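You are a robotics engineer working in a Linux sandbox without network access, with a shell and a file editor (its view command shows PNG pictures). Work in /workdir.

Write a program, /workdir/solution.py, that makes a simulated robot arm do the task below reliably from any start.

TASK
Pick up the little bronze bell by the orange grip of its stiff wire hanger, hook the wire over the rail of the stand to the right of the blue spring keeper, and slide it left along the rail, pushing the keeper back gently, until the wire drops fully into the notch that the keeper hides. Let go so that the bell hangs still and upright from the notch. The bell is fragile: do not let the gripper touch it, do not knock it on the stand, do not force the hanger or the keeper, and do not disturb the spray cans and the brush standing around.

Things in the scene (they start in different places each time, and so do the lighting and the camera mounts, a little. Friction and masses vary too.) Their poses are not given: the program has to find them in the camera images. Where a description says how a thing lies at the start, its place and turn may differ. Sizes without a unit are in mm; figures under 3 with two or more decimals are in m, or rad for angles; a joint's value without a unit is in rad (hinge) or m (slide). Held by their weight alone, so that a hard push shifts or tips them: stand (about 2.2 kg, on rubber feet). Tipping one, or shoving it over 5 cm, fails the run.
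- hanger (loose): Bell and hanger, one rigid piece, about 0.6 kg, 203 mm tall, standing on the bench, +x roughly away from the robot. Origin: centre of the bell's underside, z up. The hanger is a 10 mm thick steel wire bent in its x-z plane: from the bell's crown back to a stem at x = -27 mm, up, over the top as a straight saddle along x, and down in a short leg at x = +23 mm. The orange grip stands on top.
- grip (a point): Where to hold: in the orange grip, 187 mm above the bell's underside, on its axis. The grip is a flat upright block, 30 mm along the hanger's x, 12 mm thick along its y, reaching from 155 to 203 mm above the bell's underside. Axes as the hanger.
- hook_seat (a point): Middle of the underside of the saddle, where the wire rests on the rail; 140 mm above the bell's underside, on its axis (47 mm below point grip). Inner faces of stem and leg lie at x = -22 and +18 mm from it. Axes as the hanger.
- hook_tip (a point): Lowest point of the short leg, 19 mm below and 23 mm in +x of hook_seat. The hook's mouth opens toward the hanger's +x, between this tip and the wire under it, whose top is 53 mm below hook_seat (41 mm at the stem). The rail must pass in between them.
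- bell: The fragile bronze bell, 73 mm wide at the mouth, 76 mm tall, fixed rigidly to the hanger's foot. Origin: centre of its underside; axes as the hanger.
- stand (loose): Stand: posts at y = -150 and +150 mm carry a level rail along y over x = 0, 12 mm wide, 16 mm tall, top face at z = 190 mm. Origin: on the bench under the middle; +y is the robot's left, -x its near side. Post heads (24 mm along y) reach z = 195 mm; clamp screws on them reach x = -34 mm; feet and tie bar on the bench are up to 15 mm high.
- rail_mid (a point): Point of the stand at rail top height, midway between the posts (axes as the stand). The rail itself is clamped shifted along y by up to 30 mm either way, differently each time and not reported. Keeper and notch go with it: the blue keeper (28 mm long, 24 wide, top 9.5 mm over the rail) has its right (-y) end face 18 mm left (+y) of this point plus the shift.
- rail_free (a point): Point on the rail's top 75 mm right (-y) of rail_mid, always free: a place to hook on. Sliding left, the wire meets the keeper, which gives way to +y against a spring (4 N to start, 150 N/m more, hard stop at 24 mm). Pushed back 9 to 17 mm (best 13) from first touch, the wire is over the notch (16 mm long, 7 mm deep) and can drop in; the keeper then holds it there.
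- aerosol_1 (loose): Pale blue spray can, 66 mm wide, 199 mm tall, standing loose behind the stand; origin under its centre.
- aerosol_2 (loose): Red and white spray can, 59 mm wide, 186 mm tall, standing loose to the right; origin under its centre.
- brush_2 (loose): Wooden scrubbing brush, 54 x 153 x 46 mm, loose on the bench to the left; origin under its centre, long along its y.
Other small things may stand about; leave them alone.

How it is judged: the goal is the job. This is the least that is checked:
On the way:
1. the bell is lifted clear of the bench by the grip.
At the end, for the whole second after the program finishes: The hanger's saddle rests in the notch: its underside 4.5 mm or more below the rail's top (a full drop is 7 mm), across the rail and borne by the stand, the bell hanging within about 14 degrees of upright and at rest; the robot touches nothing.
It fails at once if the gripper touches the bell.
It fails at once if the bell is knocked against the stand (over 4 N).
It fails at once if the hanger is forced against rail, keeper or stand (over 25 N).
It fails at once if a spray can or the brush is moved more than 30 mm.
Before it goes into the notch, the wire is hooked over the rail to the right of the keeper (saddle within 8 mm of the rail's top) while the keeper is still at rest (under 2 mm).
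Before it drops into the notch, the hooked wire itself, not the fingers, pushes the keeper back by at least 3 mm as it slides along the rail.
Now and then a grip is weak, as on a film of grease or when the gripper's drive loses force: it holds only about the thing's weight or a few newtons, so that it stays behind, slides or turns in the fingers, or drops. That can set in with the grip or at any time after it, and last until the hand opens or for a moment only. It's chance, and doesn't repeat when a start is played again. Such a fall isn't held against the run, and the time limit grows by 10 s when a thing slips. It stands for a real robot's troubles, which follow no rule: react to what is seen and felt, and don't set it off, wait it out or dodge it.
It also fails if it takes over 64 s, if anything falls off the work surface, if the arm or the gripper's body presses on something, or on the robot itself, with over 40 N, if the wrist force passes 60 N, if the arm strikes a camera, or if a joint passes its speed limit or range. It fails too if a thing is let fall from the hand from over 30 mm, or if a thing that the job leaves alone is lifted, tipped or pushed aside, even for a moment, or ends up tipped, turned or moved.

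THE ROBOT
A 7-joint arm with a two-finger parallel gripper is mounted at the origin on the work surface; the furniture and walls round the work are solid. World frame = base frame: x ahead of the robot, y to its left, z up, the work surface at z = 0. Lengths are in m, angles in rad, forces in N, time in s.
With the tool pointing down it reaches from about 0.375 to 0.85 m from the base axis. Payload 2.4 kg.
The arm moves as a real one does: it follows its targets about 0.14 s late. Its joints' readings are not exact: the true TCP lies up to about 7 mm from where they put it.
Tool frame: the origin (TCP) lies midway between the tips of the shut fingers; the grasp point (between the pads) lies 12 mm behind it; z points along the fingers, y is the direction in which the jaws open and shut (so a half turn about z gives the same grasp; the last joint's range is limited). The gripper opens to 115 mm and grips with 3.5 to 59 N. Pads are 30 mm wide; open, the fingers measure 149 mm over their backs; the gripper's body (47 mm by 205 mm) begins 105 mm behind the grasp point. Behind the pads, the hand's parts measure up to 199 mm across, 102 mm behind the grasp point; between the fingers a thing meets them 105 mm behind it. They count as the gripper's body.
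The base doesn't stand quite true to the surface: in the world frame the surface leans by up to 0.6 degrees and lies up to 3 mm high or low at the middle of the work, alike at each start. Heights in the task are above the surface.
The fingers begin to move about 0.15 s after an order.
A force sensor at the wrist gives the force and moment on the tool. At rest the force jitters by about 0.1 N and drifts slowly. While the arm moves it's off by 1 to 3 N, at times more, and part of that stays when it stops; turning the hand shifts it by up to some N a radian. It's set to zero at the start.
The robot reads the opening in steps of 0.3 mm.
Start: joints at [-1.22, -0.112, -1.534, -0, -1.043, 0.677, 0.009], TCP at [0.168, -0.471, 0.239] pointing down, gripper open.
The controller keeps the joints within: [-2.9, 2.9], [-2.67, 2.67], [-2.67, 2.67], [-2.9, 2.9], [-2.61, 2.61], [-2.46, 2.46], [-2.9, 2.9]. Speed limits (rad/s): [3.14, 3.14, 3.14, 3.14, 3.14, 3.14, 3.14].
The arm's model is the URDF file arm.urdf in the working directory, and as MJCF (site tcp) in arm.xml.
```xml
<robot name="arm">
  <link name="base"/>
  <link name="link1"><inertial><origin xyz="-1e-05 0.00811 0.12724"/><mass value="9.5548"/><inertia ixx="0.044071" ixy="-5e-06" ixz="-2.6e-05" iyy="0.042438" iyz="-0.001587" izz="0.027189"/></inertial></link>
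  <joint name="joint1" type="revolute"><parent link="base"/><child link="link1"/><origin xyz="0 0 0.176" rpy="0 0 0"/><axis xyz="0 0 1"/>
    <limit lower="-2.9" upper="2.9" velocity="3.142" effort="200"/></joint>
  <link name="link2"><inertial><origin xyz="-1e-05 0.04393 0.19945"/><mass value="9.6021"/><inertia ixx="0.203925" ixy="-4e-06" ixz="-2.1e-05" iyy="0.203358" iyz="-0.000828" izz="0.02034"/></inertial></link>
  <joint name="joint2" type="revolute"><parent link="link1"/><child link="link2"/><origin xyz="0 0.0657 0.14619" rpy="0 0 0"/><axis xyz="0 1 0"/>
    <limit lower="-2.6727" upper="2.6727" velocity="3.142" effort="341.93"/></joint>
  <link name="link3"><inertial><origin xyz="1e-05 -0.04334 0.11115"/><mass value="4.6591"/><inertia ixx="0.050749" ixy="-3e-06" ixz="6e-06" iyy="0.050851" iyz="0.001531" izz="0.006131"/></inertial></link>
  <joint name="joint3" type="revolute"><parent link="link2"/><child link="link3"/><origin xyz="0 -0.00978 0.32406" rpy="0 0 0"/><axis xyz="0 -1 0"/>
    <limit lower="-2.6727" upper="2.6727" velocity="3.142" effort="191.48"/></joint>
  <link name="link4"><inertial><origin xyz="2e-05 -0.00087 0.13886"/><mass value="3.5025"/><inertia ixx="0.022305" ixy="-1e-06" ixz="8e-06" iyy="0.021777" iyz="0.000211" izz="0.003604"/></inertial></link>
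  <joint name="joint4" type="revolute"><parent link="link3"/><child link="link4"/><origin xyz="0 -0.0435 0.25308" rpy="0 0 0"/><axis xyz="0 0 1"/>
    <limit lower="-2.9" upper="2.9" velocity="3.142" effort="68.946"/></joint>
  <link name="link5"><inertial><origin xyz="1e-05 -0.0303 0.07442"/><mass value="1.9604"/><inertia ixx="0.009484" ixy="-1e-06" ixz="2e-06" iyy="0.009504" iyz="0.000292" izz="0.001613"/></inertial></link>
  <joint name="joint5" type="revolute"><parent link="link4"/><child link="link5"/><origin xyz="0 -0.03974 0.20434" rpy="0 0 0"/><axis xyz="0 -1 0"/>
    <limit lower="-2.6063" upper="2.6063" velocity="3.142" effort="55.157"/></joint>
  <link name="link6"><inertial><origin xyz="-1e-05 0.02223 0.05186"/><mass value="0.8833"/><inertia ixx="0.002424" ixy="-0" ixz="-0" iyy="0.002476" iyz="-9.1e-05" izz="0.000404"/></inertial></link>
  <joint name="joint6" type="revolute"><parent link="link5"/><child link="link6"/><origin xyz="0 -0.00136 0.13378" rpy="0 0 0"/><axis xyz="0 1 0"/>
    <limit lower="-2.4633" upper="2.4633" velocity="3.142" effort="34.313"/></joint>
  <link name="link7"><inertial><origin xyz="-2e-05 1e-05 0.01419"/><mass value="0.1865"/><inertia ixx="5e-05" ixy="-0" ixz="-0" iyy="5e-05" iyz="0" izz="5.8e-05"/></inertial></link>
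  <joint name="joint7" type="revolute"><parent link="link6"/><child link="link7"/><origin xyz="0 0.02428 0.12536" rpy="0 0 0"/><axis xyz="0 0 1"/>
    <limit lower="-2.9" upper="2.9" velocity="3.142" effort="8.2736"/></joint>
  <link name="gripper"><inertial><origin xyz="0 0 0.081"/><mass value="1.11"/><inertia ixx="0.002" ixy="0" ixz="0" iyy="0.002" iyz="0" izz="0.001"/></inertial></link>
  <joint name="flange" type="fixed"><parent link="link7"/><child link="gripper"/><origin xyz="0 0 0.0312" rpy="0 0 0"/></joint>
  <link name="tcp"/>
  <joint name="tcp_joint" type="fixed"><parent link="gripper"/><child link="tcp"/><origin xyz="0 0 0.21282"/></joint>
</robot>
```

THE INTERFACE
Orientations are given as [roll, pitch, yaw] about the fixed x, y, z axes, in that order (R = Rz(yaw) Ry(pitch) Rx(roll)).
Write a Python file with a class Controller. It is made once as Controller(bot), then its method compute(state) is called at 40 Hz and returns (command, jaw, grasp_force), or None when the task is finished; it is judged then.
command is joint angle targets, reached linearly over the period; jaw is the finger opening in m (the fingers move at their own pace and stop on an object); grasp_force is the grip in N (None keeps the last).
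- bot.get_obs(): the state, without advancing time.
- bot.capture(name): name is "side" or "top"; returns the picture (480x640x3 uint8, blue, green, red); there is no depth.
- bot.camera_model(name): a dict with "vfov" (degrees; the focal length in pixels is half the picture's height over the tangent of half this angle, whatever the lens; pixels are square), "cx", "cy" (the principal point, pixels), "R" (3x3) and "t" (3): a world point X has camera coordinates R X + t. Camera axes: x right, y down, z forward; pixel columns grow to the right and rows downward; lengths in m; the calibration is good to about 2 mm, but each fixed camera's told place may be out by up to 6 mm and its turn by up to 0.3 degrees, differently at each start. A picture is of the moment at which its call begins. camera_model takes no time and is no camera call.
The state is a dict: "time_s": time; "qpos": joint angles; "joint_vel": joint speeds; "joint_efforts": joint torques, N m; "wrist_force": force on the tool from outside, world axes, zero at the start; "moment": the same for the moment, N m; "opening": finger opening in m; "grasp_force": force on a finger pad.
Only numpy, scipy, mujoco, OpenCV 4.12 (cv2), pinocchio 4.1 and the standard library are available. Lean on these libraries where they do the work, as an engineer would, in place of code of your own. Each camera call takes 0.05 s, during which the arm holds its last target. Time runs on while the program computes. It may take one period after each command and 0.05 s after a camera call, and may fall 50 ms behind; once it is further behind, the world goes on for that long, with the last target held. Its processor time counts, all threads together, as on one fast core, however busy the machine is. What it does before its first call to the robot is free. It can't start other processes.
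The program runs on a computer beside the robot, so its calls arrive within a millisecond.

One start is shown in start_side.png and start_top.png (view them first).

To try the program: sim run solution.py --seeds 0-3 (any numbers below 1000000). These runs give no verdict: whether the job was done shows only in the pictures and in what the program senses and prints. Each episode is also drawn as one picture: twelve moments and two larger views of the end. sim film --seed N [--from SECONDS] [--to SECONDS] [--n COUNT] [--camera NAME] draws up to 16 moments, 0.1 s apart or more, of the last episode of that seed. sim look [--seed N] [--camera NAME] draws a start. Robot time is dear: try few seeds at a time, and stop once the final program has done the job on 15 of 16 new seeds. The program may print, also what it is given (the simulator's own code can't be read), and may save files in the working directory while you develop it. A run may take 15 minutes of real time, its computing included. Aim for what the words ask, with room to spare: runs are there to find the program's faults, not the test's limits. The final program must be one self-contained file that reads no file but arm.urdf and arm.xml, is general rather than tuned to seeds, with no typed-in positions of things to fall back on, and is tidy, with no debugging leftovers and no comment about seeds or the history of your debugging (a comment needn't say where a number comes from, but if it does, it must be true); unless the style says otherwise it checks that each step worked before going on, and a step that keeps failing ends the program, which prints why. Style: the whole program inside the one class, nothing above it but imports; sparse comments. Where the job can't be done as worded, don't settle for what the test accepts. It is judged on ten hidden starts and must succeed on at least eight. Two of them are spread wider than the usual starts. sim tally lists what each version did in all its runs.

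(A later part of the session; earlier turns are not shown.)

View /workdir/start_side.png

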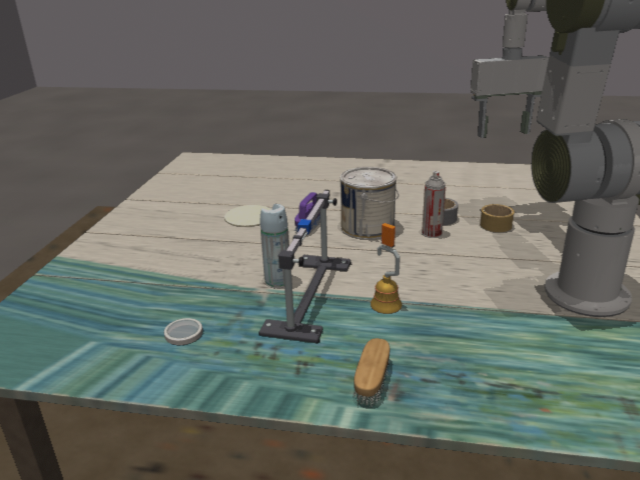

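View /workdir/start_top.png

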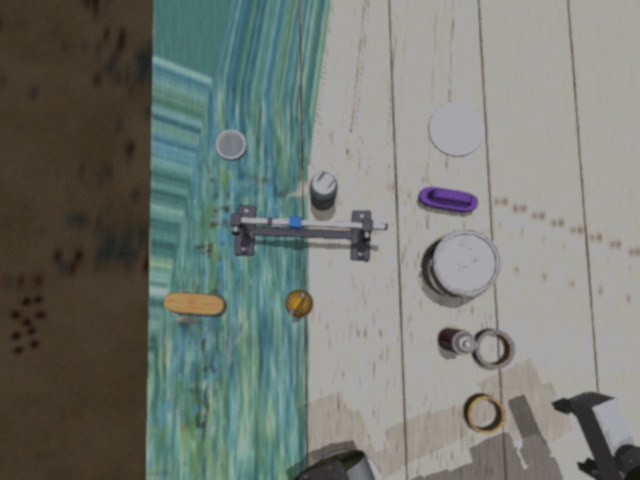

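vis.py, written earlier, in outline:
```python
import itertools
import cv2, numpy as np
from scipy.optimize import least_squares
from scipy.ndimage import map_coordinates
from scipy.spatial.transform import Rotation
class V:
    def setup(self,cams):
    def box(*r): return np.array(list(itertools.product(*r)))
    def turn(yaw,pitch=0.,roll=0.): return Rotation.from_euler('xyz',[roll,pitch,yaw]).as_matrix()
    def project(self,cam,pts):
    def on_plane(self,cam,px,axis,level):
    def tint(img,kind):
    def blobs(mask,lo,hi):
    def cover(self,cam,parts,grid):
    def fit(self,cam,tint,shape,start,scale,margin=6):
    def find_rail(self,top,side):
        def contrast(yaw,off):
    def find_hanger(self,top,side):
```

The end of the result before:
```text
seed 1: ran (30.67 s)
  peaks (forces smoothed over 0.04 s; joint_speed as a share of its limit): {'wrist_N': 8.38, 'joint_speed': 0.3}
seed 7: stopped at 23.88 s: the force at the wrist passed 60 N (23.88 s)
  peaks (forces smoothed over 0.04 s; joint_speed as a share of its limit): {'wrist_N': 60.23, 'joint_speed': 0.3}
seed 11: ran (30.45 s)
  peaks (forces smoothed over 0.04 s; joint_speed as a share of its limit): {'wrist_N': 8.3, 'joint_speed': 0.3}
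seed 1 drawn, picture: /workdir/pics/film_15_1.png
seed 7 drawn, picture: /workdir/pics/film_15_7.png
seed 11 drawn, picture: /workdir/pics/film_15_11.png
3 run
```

View /workdir/pics/film_15_7.png

```bash
cd /workdir; ls e; python -c "import matplotlib" ; cat > v4.py <<'E'
import pickle,cv2,numpy as np,sys
from vis import V
np.set_printoptions(precision=2,suppress=True,linewidth=200)
rows=[]
for k in (0,1):
    d=pickle.load(open(f'e/e{k}.pkl','rb'));v=V();v.setup(d['cam']);r=[]
    for p in d['pics'][1:]:
        c=v.project('side',p['tcp'][0]).astype(int);im=np.clip(np.mean(p['side'],0)*1.4,0,255).astype(np.uint8)
        im=cv2.resize(im[c[1]-70:c[1]+95,c[0]-38:c[0]+38],None,fx=4,fy=4,interpolation=cv2.INTER_CUBIC);cv2.circle(im,(152,280),2,(0,255,0));r.append(im)
    rows.append(np.hstack(r))
    rows.append(np.hstack([cv2.resize(p['top'][0][100:400,150:454],None,fx=1,fy=1) for p in d['pics'][1:]]))
cv2.imwrite('z.png',np.vstack(rows))
d=pickle.load(open(f'e/e0.pkl','rb'))
for i,(tag,st,c,p,j) in enumerate(d['log']):
    if i%(6 if tag in('close','touch') else 10)==0: print(f"{st['time_s']:.2f} {tag:6}",c*1e3,(p-c)*1e3,st['wrist_force'],st['moment'],f"{j*1e3:.1f} {st['opening']*1e3:.1f} {st['grasp_force']:.1f}")
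E
python v4.py
```

View /workdir/z.png

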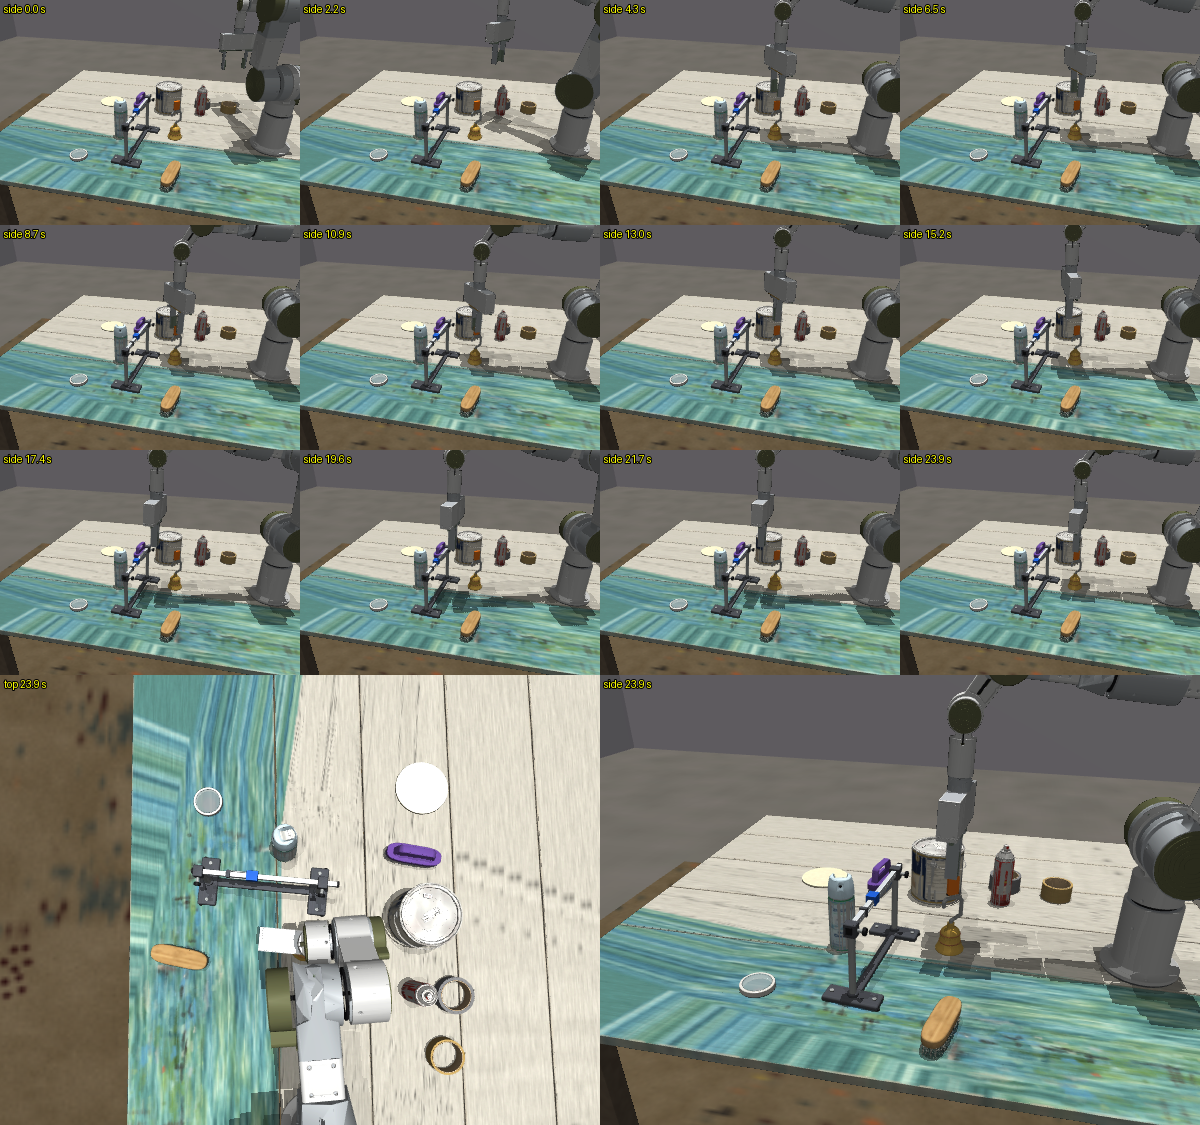

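```text
e0.pkl
e1.pkl
0.00        [ 165.54 -465.49  230.02] [0. 0. 0.] [0. 0. 0.] [ 0.   -0.01 -0.  ] 115.0 115.2 0.0
0.45        [ 170.94 -465.49  244.42] [ -6.5    2.78 -16.69] [-0.78  0.   -0.68] [0.05 0.09 0.  ] 115.0 114.9 0.0
0.70        [ 187.28 -465.49  288.  ] [ -9.64  -0.63 -22.99] [ 0.62 -0.61 -0.25] [ 0.   -0.01  0.01] 115.0 114.9 0.0
0.95        [ 195.47 -465.49  309.84] [-3.05 -1.2  -5.82] [ 0.48 -0.18  0.49] [ 0.05 -0.02  0.01] 115.0 114.9 0.0
1.20        [ 199.85 -460.38  310.21] [-4.58 -4.41 -0.93] [-0.27 -0.21 -0.58] [ 0.02  0.04 -0.  ] 50.0 112.4 0.0
1.45        [ 232.14 -422.19  311.64] [-21.34 -24.08  -1.5 ] [-0.39 -1.53 -0.84] [-0.03  0.08  0.  ] 50.0 83.2 0.0
1.70        [ 293.78 -349.29  314.39] [-34.99 -41.25  -0.76] [-1.36 -0.41 -0.75] [-0.01  0.05  0.  ] 50.0 53.2 0.0
1.95        [ 361.28 -269.45  317.39] [-34.99 -41.72   0.18] [ 0.47  0.45 -0.52] [ 0.06 -0.    0.  ] 50.0 50.1 0.0
2.20        [ 407.   -215.38  319.42] [-22.88 -23.86  -0.6 ] [ 1.66  0.56 -0.89] [ 0.09 -0.06 -0.  ] 50.0 50.1 0.0
2.45        [ 419.92 -200.09  320.  ] [-6.45 -2.98 -0.31] [ 1.31  0.98 -0.06] [ 0.12 -0.03  0.01] 50.0 50.1 0.0
2.70        [ 422.66 -196.76  318.31] [-3.54 -3.09  1.58] [0.65 0.05 0.06] [ 0.02  0.02 -0.  ] 50.0 50.1 0.0
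2.95        [ 442.58 -172.53  305.65] [-13.29 -16.1   10.54] [ 0.13 -0.45  0.45] [-0.01  0.08 -0.01] 50.0 50.1 0.0
3.20        [ 480.61 -126.26  281.48] [-20.9  -26.89  16.36] [ 0.18 -0.51 -0.13] [0.01 0.04 0.01] 50.0 50.1 0.0
3.45        [522.26 -75.6  255.02] [-23.67 -26.27  12.15] [ 1.21  0.2  -0.3 ] [ 0.05  0.04 -0.  ] 50.0 50.1 0.0
3.70        [550.46 -41.28 237.1 ] [-15.47 -15.49   5.45] [ 0.55  1.32 -0.25] [ 0.09 -0.03  0.01] 50.0 50.1 0.0
3.95        [558.43 -31.59 232.03] [-3.83 -2.93 -0.08] [ 1.1   1.12 -0.33] [ 0.08 -0.02  0.  ] 50.0 50.1 0.0
4.20        [558.48 -31.53 232.  ] [-0.3  -0.62  0.41] [ 0.6   0.3  -0.37] [ 0.04  0.01 -0.  ] 50.0 50.1 0.0
4.45        [558.48 -31.53 232.  ] [-0.11 -0.45  0.39] [ 0.69  0.36 -0.22] [0.04 0.01 0.  ] 50.0 50.1 0.0
4.90        [558.48 -31.53 232.  ] [ 0.03 -0.17 -0.01] [ 0.7   0.28 -0.34] [0.03 0.02 0.  ] 0.0 47.3 0.0
5.15        [558.48 -31.53 232.  ] [ 0.03 -0.16  0.01] [ 0.73  0.35 -0.24] [ 0.04  0.02 -0.01] 0.0 18.1 0.0
5.40        [558.48 -31.53 232.  ] [ 0.22 -0.17  0.01] [ 0.9   0.26 -0.18] [ 0.04  0.01 -0.  ] 0.0 0.6 0.0
5.65        [558.48 -31.53 232.  ] [ 0.2  -0.17  0.01] [ 0.73  0.2  -0.42] [0.04 0.02 0.  ] 0.0 0.6 0.0
6.10        [558.48 -31.53 232.  ] [ 0.2  -0.17  0.01] [ 0.67  0.18 -0.26] [ 0.03  0.02 -0.  ] 50.0 3.1 0.0
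6.35        [558.48 -31.53 232.  ] [ 0.2  -0.17  0.01] [ 0.62  0.2  -0.31] [ 0.04  0.01 -0.01] 50.0 32.3 0.0
6.60        [558.48 -31.53 232.  ] [ 0.2  -0.17  0.01] [ 0.67  0.29 -0.35] [ 0.03  0.02 -0.  ] 50.0 49.8 0.0
6.85        [558.48 -31.53 232.  ] [ 0.2  -0.17  0.01] [ 0.81  0.31 -0.24] [0.04 0.02 0.  ] 50.0 50.1 0.0
7.10 down   [558.48 -31.53 229.75] [ 0.24 -0.17  2.25] [ 0.4   0.12 -0.24] [0.03 0.03 0.  ] 50.0 50.1 0.0
7.35 down   [558.48 -31.53 214.69] [ 2.72 -0.26 12.51] [ 0.76  0.3  -0.27] [0.03 0.01 0.  ] 50.0 50.1 0.0
7.60 down   [558.48 -31.53 191.49] [ 0.38  0.1  12.48] [ 0.55  0.19 -0.25] [ 0.03  0.03 -0.  ] 50.0 50.1 0.0
7.85 down   [558.48 -31.53 175.1 ] [-0.26  0.12  6.95] [ 0.79  0.31 -0.37] [ 0.03  0.02 -0.  ] 50.0 50.1 0.0
8.10 down   [558.48 -31.53 172.  ] [-0.11  0.13  0.66] [ 0.76  0.35 -0.3 ] [0.04 0.02 0.  ] 50.0 50.1 0.0
8.35 down   [558.48 -31.53 172.  ] [0.24 0.09 0.3 ] [ 0.85  0.23 -0.29] [0.04 0.02 0.  ] 50.0 50.1 0.0
8.90 close  [558.48 -31.53 172.  ] [0.08 0.1  0.11] [ 0.76  0.29 -0.35] [ 0.03  0.02 -0.01] 47.5 50.1 0.0
9.05 close  [558.48 -31.53 172.  ] [0.08 0.1  0.11] [ 0.75  0.41 -0.28] [ 0.03  0.02 -0.  ] 44.5 48.1 0.0
9.20 close  [558.48 -31.53 172.  ] [-0.    0.1  -0.13] [ 0.85  0.08 -0.22] [ 0.03  0.02 -0.  ] 41.5 45.3 0.0
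9.35 close  [558.48 -31.53 172.  ] [ 0.02  0.1  -0.14] [ 0.91  0.2  -0.14] [ 0.03  0.02 -0.  ] 38.5 42.2 0.0
9.50 close  [558.48 -31.53 172.  ] [ 0.02  0.1  -0.17] [ 0.95  0.14 -0.32] [ 0.04  0.02 -0.  ] 35.5 39.3 0.0
9.65 close  [558.48 -31.53 172.  ] [-0.01  0.1  -0.2 ] [ 0.85  0.34 -0.19] [0.04 0.01 0.  ] 32.5 36.2 0.0
9.80 close  [558.48 -31.53 172.  ] [-0.01  0.1  -0.18] [ 0.64  0.32 -0.13] [ 0.04  0.02 -0.01] 29.5 33.1 0.0
9.95 close  [558.48 -31.53 172.  ] [ 0.02  0.1  -0.16] [ 0.64  0.24 -0.11] [ 0.03  0.01 -0.01] 26.5 30.3 0.0
10.10 close  [558.48 -31.53 172.  ] [ 0.01  0.1  -0.17] [ 0.74  0.41 -0.17] [0.04 0.02 0.  ] 23.5 27.2 0.0
10.25 close  [558.48 -31.53 172.  ] [-0.    0.1  -0.19] [ 0.58  0.21 -0.18] [ 0.03  0.02 -0.01] 20.5 24.3 0.0
10.40 close  [558.48 -31.53 172.  ] [ 0.    0.1  -0.18] [ 0.74  0.3  -0.14] [0.03 0.02 0.  ] 17.5 21.2 0.0
10.55 close  [558.48 -31.53 172.  ] [-0.2  -0.25 -0.18] [ 0.33 -0.65  0.1 ] [-0.22  0.14  0.01] 14.5 18.1 0.6
10.70 close  [558.48 -31.53 172.  ] [-0.27 -0.25 -0.03] [-0.22 -0.96  1.43] [-0.26  0.27  0.01] 11.5 15.3 0.7
10.85 close  [558.48 -31.53 172.  ] [ 0.04  0.19 -0.25] [ 1.17  0.07 -1.2 ] [ 0.01 -0.01  0.01] 8.5 12.2 1.8
11.00 close  [558.48 -31.53 172.  ] [-0.06  0.01 -0.23] [ 0.95 -0.07 -0.56] [-0.22  0.07  0.01] 5.5 11.9 40.0
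11.15 close  [558.48 -31.53 172.  ] [-0.07 -0.02 -0.23] [ 0.84  0.17 -0.56] [-0.18  0.08  0.01] 2.5 11.9 40.0
11.30 close  [558.48 -31.53 172.  ] [-0.07 -0.04 -0.22] [ 0.99 -0.06 -0.63] [-0.17  0.07  0.01] 0.0 11.9 40.0
11.45 close  [558.48 -31.53 172.  ] [-0.07 -0.03 -0.22] [ 1.   -0.03 -0.54] [-0.17  0.08  0.01] 0.0 11.9 40.0
11.60 close  [558.48 -31.53 172.  ] [-0.07 -0.02 -0.23] [ 1.02  0.11 -0.54] [-0.18  0.07  0.01] 0.0 11.9 40.0
11.75 close  [558.48 -31.53 172.  ] [-0.07 -0.   -0.23] [ 0.98 -0.15 -0.69] [-0.19  0.07  0.01] 0.0 11.9 40.0
12.00 lift   [558.48 -31.53 172.  ] [-0.07 -0.01 -0.23] [ 1.    0.05 -0.5 ] [-0.18  0.07  0.  ] 0.0 11.9 40.0
12.25 lift   [558.48 -31.53 175.54] [-0.07 -0.01 -3.77] [ 0.85 -0.01 -0.64] [-0.18  0.08  0.01] 0.0 11.9 40.0
12.50 lift   [558.48 -31.53 190.11] [ -2.84   0.45 -15.19] [-0.28  0.01 -8.14] [-0.02  0.18  0.  ] 0.0 11.9 39.9
12.75 lift   [558.48 -31.53 212.9 ] [  0.52  -0.01 -13.82] [ 1.08  0.05 -7.15] [-0.04 -0.1  -0.  ] 0.0 11.9 39.9
13.00 lift   [558.48 -31.53 234.69] [  0.24   0.09 -10.93] [ 0.43 -0.09 -6.81] [-0.01 -0.03 -0.  ] 0.0 11.9 39.9
13.25 lift   [558.48 -31.53 246.95] [ 0.16  0.17 -5.15] [ 0.16  0.55 -6.62] [ 0.05 -0.   -0.01] 0.0 11.9 39.9
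13.50 lift   [558.48 -31.53 249.  ] [ 0.01  0.07 -0.59] [ 0.86  0.06 -6.93] [-0.02 -0.02 -0.01] 0.0 11.9 39.9
13.75 lift   [558.48 -31.53 249.  ] [-0.19  0.12 -0.28] [ 0.76  0.17 -7.26] [-0.   -0.01 -0.01] 0.0 11.9 39.9
14.20 carry  [558.48 -31.53 249.  ] [-0.06  0.14 -0.12] [ 0.82  0.21 -7.24] [ 0.01 -0.02 -0.  ] 0.0 11.9 39.9
14.45 carry  [559.58 -30.31 249.  ] [-1.01 -1.06  0.13] [ 0.73  0.06 -7.41] [-0.06  0.   -0.01] 0.0 11.9 39.9
14.70 carry  [564.6 -24.7 249. ] [-4.04 -3.4   3.1 ] [ 0.29  0.62 -6.16] [-0.04  0.02 -0.  ] 0.0 11.9 39.9
14.95 carry  [573.94 -14.26 249.  ] [-6.01 -5.78  0.31] [ 0.93  0.17 -6.99] [-0.02  0.04  0.  ] 0.0 11.9 39.9
15.20 carry  [585.81  -1.   249.  ] [-6.48 -6.95 -0.11] [ 0.29  0.42 -7.46] [ 0.   -0.01 -0.  ] 0.0 11.9 39.9
15.45 carry  [597.39  11.93 249.  ] [-5.91 -6.42 -0.26] [ 0.94 -0.2  -7.43] [ 0.02 -0.03  0.  ] 0.0 11.9 39.9
15.70 carry  [605.96  21.5  249.  ] [-4.13 -4.41 -0.28] [ 1.13  0.56 -6.9 ] [ 0.04 -0.04  0.  ] 0.0 11.9 39.9
15.95 carry  [610.07  26.1  249.  ] [-1.78 -1.96 -0.19] [ 1.54  0.54 -7.24] [ 0.02 -0.06 -0.  ] 0.0 11.9 39.9
16.20 carry  [610.7   26.79 249.  ] [-0.23 -0.33 -0.02] [ 1.2   0.49 -7.13] [ 0.02 -0.03 -0.  ] 0.0 11.9 39.9
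16.45 carry  [610.7   26.79 249.  ] [-0.06 -0.19  0.09] [ 1.12  0.42 -7.34] [ 0.02 -0.02 -0.  ] 0.0 11.9 39.9
16.70 carry  [610.7   26.79 249.  ] [-0.05 -0.12  0.02] [ 1.12  0.52 -7.27] [ 0.01 -0.01  0.  ] 0.0 11.9 39.9
17.15 slow   [610.7   26.81 249.  ] [-0.03 -0.1   0.01] [ 1.06  0.54 -7.19] [ 0.01 -0.01 -0.  ] 0.0 11.9 39.9
17.40 slow   [610.74  27.32 249.  ] [-0.06 -0.48  0.  ] [ 0.96  0.39 -7.27] [ 0.01 -0.02 -0.  ] 0.0 11.9 39.9
17.65 slow   [610.9  29.1 249. ] [-0.05 -1.2   0.  ] [ 1.24  0.41 -7.36] [ 0.01 -0.01 -0.01] 0.0 11.9 39.9
17.90 slow   [611.19  32.44 249.  ] [-0.03 -2.    0.01] [ 1.11  0.25 -6.82] [ 0.01 -0.04  0.  ] 0.0 11.9 39.9
18.15 slow   [611.61  37.22 249.  ] [-0.19 -2.72 -0.01] [ 0.87  0.09 -7.29] [ 0.01 -0.03  0.  ] 0.0 11.9 39.9
18.40 slow   [612.11  43.   249.  ] [-0.28 -3.2  -0.02] [ 1.13  0.34 -7.29] [ 0.01 -0.01 -0.  ] 0.0 11.9 39.9
18.65 slow   [612.66  49.2  249.  ] [-0.29 -3.34 -0.01] [ 1.    0.53 -7.22] [ 0.01 -0.   -0.01] 0.0 11.9 39.9
18.90 slow   [613.18  55.12 249.  ] [-0.26 -3.14 -0.01] [ 1.    0.38 -6.88] [ 0.02 -0.02 -0.01] 0.0 11.9 39.9
19.15 slow   [613.61  60.14 249.  ] [-0.21 -2.61 -0.02] [ 1.02  0.82 -7.05] [ 0.02 -0.02  0.  ] 0.0 11.9 39.9
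19.40 slow   [613.93  63.79 249.  ] [-0.15 -1.86 -0.02] [ 0.93  0.6  -7.3 ] [ 0.02 -0.01  0.  ] 0.0 11.9 39.9
19.65 slow   [614.12  65.87 249.  ] [-0.08 -1.04 -0.01] [ 1.34  0.36 -7.11] [ 0.03 -0.02 -0.  ] 0.0 11.9 39.9
19.90 slow   [614.18  66.59 249.  ] [-0.02 -0.38 -0.  ] [ 1.11  0.28 -7.11] [ 0.02 -0.02  0.01] 0.0 11.9 39.9
20.15 slow   [614.18  66.64 249.  ] [ 0.01 -0.13  0.01] [ 1.05  0.23 -7.23] [ 0.02 -0.01 -0.  ] 0.0 11.9 39.9
20.40 slow   [614.18  66.64 249.  ] [ 0.01 -0.11  0.01] [ 1.16  0.16 -7.19] [ 0.01 -0.01  0.  ] 0.0 11.9 39.9
20.65 slow   [614.18  66.64 249.  ] [ 0.01 -0.1   0.01] [ 1.19  0.27 -7.2 ] [ 0.02 -0.02 -0.  ] 0.0 11.9 39.9
20.90 back   [613.86  66.07 249.  ] [0.33 0.48 0.01] [ 0.93  0.27 -7.21] [ 0.02 -0.02  0.  ] 0.0 11.9 39.9
21.15 back   [610.4   59.97 249.  ] [ 3.79  6.56 -0.03] [ 1.63  0.66 -6.82] [ 0.06 -0.04 -0.  ] 0.0 11.9 39.9
21.40 back   [602.15  45.43 249.  ] [ 5.33  9.96 -0.03] [ 1.24  0.75 -7.24] [ 0.07 -0.02 -0.  ] 0.0 11.9 39.9
21.65 back   [590.23  24.43 249.  ] [ 6.68 11.52  0.4 ] [ 0.98  1.06 -7.33] [ 0.04 -0.02 -0.01] 0.0 11.9 39.9
21.90 back   [577.38   1.78 249.  ] [ 6.78 11.52  0.42] [ 0.97  1.2  -7.23] [ 0.01 -0.01 -0.  ] 0.0 11.9 39.9
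22.15 back   [566.67 -17.1  249.  ] [5.33 9.06 0.34] [ 1.1   0.29 -6.96] [-0.02  0.    0.  ] 0.0 11.9 39.9
22.40 back   [560.33 -28.27 249.  ] [2.89 4.85 0.21] [ 1.06  0.27 -7.46] [-0.03  0.02 -0.01] 0.0 11.9 39.9
22.65 back   [558.51 -31.48 249.  ] [0.67 1.01 0.07] [ 1.06  0.16 -7.16] [-0.02  0.01 -0.  ] 0.0 11.9 39.9
22.90 back   [558.48 -31.53 247.25] [0.16 0.17 1.62] [ 1.06  0.48 -7.12] [-0. -0. -0.] 0.0 11.9 39.9
23.15 back   [558.48 -31.53 232.01] [-0.86  0.23  9.85] [ 1.26  0.63 -6.32] [ 0.03 -0.05 -0.  ] 0.0 11.9 39.9
23.40 back   [558.48 -31.53 206.28] [ 0.01  0.12 15.4 ] [ 1.52  0.73 -7.04] [ 0.01 -0.09 -0.01] 0.0 11.9 39.9
23.65 back   [558.48 -31.53 186.57] [-0.47  0.16  9.49] [ 0.54  1.03 -7.71] [0.01 0.   0.01] 0.0 11.9 39.9
23.90 back   [558.48 -31.53 182.  ] [-0.07  0.14  1.22] [ 1.12  0.51 -7.39] [ 0.02 -0.04 -0.01] 0.0 11.9 39.9
24.15 back   [558.48 -31.53 182.  ] [0.42 0.09 0.51] [ 1.12  0.61 -7.11] [ 0.01 -0.04 -0.01] 0.0 11.9 39.9
24.40 back   [558.48 -31.53 182.  ] [0.21 0.11 0.28] [ 1.02  0.74 -7.05] [ 0.02 -0.02  0.  ] 0.0 11.9 39.9
24.50 touch  [558.48 -31.53 181.6 ] [0.19 0.11 0.59] [ 1.09  0.75 -6.78] [ 0.02 -0.01 -0.01] 0.0 11.9 39.9
24.65 touch  [558.48 -31.53 181.  ] [-0.23  0.13  0.36] [ 0.71  0.47 -7.07] [ 0.01  0.01 -0.  ] 0.0 11.9 39.9
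24.80 touch  [558.48 -31.53 180.4 ] [-0.05  0.12  0.44] [ 0.83  0.5  -7.07] [ 0.01 -0.01 -0.01] 0.0 11.9 39.9
24.95 touch  [558.48 -31.53 179.8 ] [0.04 0.11 0.52] [ 0.98  0.31 -7.31] [ 0.02 -0.02 -0.01] 0.0 11.9 39.9
25.10 touch  [558.48 -31.53 179.2 ] [-0.03  0.12  0.5 ] [ 1.05  0.51 -7.3 ] [ 0.02 -0.01  0.  ] 0.0 11.9 39.9
25.25 touch  [558.48 -31.53 178.6 ] [0.03 0.12 0.53] [ 1.14  0.22 -7.26] [ 0.02 -0.01  0.  ] 0.0 11.9 39.9
25.40 touch  [558.48 -31.53 178.  ] [-0.    0.12  0.52] [ 0.9   0.28 -7.22] [ 0.02 -0.01 -0.  ] 0.0 11.9 39.9
25.55 touch  [558.48 -31.53 177.4 ] [0.02 0.12 0.53] [ 0.9   0.32 -7.11] [ 0.02 -0.01  0.01] 0.0 11.9 39.9
25.70 touch  [558.48 -31.53 176.8 ] [0.01 0.12 0.53] [ 0.99  0.6  -7.  ] [ 0.01 -0.01 -0.  ] 0.0 11.9 39.9
25.85 touch  [558.48 -31.53 176.2 ] [0.01 0.12 0.52] [ 0.95  0.4  -6.94] [ 0.01 -0.01 -0.01] 0.0 11.9 39.9
26.00 touch  [558.48 -31.53 175.6 ] [0.01 0.12 0.52] [ 0.9   0.4  -6.94] [ 0.02 -0.01 -0.  ] 0.0 11.9 39.9
26.15 touch  [558.48 -31.53 175.  ] [0.01 0.12 0.52] [ 1.14  0.5  -6.96] [ 0.02 -0.02 -0.01] 0.0 11.9 39.9
26.30 touch  [558.48 -31.53 174.4 ] [0.01 0.12 0.53] [ 0.99  0.37 -7.02] [ 0.02 -0.01 -0.  ] 0.0 11.9 39.9
26.45 touch  [558.48 -31.53 173.8 ] [0.01 0.12 0.52] [ 0.86  0.34 -6.95] [ 0.02 -0.01 -0.01] 0.0 11.9 39.9
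26.60 touch  [558.48 -31.53 173.2 ] [0.01 0.12 0.52] [ 0.91  0.51 -7.11] [ 0.02 -0.02 -0.01] 0.0 11.9 39.9
26.75 touch  [558.48 -31.53 172.6 ] [0.01 0.12 0.52] [ 1.01  0.6  -7.05] [ 0.02 -0.02 -0.  ] 0.0 11.9 39.9
26.90 touch  [558.48 -31.53 172.  ] [0.01 0.12 0.52] [ 1.    0.48 -7.  ] [ 0.02 -0.02 -0.  ] 0.0 11.9 39.9
27.05 touch  [558.48 -31.53 171.4 ] [0.01 0.12 0.52] [ 0.93  0.26 -6.07] [ 0.03 -0.03 -0.  ] 0.0 11.9 39.9
27.20 touch  [558.48 -31.53 170.8 ] [0.2  0.16 1.1 ] [ 0.81  0.66 -4.08] [ 0.07  0.14 -0.02] 0.0 11.9 39.9
27.35 touch  [558.48 -31.53 170.2 ] [0.37 0.22 1.65] [ 0.36  1.24 -0.24] [ 0.14  0.35 -0.02] 0.0 11.9 39.9
27.50 touch  [558.48 -31.53 169.7 ] [0.55 0.31 2.11] [0.04 1.65 4.89] [ 0.23  0.61 -0.03] 0.0 11.9 39.9
27.65 touch  [558.48 -31.53 169.7 ] [0.63 0.36 2.09] [-0.5   2.19  7.75] [ 0.28  0.75 -0.04] 0.0 11.9 40.0
27.80 touch  [558.48 -31.53 169.7 ] [0.63 0.36 2.09] [-0.54  2.16  7.82] [ 0.28  0.77 -0.04] 0.0 11.9 40.0
27.95 touch  [558.48 -31.53 169.7 ] [0.63 0.36 2.09] [-0.61  2.18  7.77] [ 0.29  0.76 -0.03] 0.0 11.9 40.0
28.10 touch  [558.48 -31.53 169.7 ] [0.63 0.36 2.08] [-0.62  2.15  8.05] [ 0.28  0.76 -0.03] 0.0 11.9 40.0
28.25 touch  [558.48 -31.53 169.7 ] [0.63 0.36 2.09] [-0.44  2.16  7.74] [ 0.28  0.77 -0.04] 50.0 11.9 40.0
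28.40 touch  [558.48 -31.53 169.7 ] [ 1.52 -0.17  0.39] [ 1.2   0.32 -0.73] [ 0.01 -0.03  0.  ] 50.0 19.5 0.0
28.55 touch  [558.48 -31.53 169.7 ] [ 1.04 -0.25 -0.02] [ 0.39  0.57 -0.12] [ 0.03  0.05 -0.01] 50.0 37.4 0.0
28.70 touch  [558.48 -31.53 169.7 ] [ 1.14 -0.25 -0.08] [ 1.02  0.73 -0.3 ] [ 0.03  0.02 -0.  ] 50.0 49.2 0.0
28.85 touch  [558.48 -31.53 169.7 ] [ 1.12 -0.25 -0.11] [ 0.86  0.52 -0.32] [ 0.03  0.01 -0.  ] 50.0 50.1 0.0
29.00 touch  [558.48 -31.53 169.7 ] [ 1.1  -0.25 -0.07] [ 0.77  0.52 -0.13] [ 0.03  0.02 -0.01] 50.0 50.1 0.0
29.15 touch  [558.48 -31.53 169.7 ] [ 1.14 -0.25 -0.06] [ 0.88  0.62 -0.17] [ 0.03  0.02 -0.01] 50.0 50.1 0.0
Traceback (most recent call last):
  File "<string>", line 1, in <module>
    import matplotlib
ModuleNotFoundError: No module named 'matplotlib'
```

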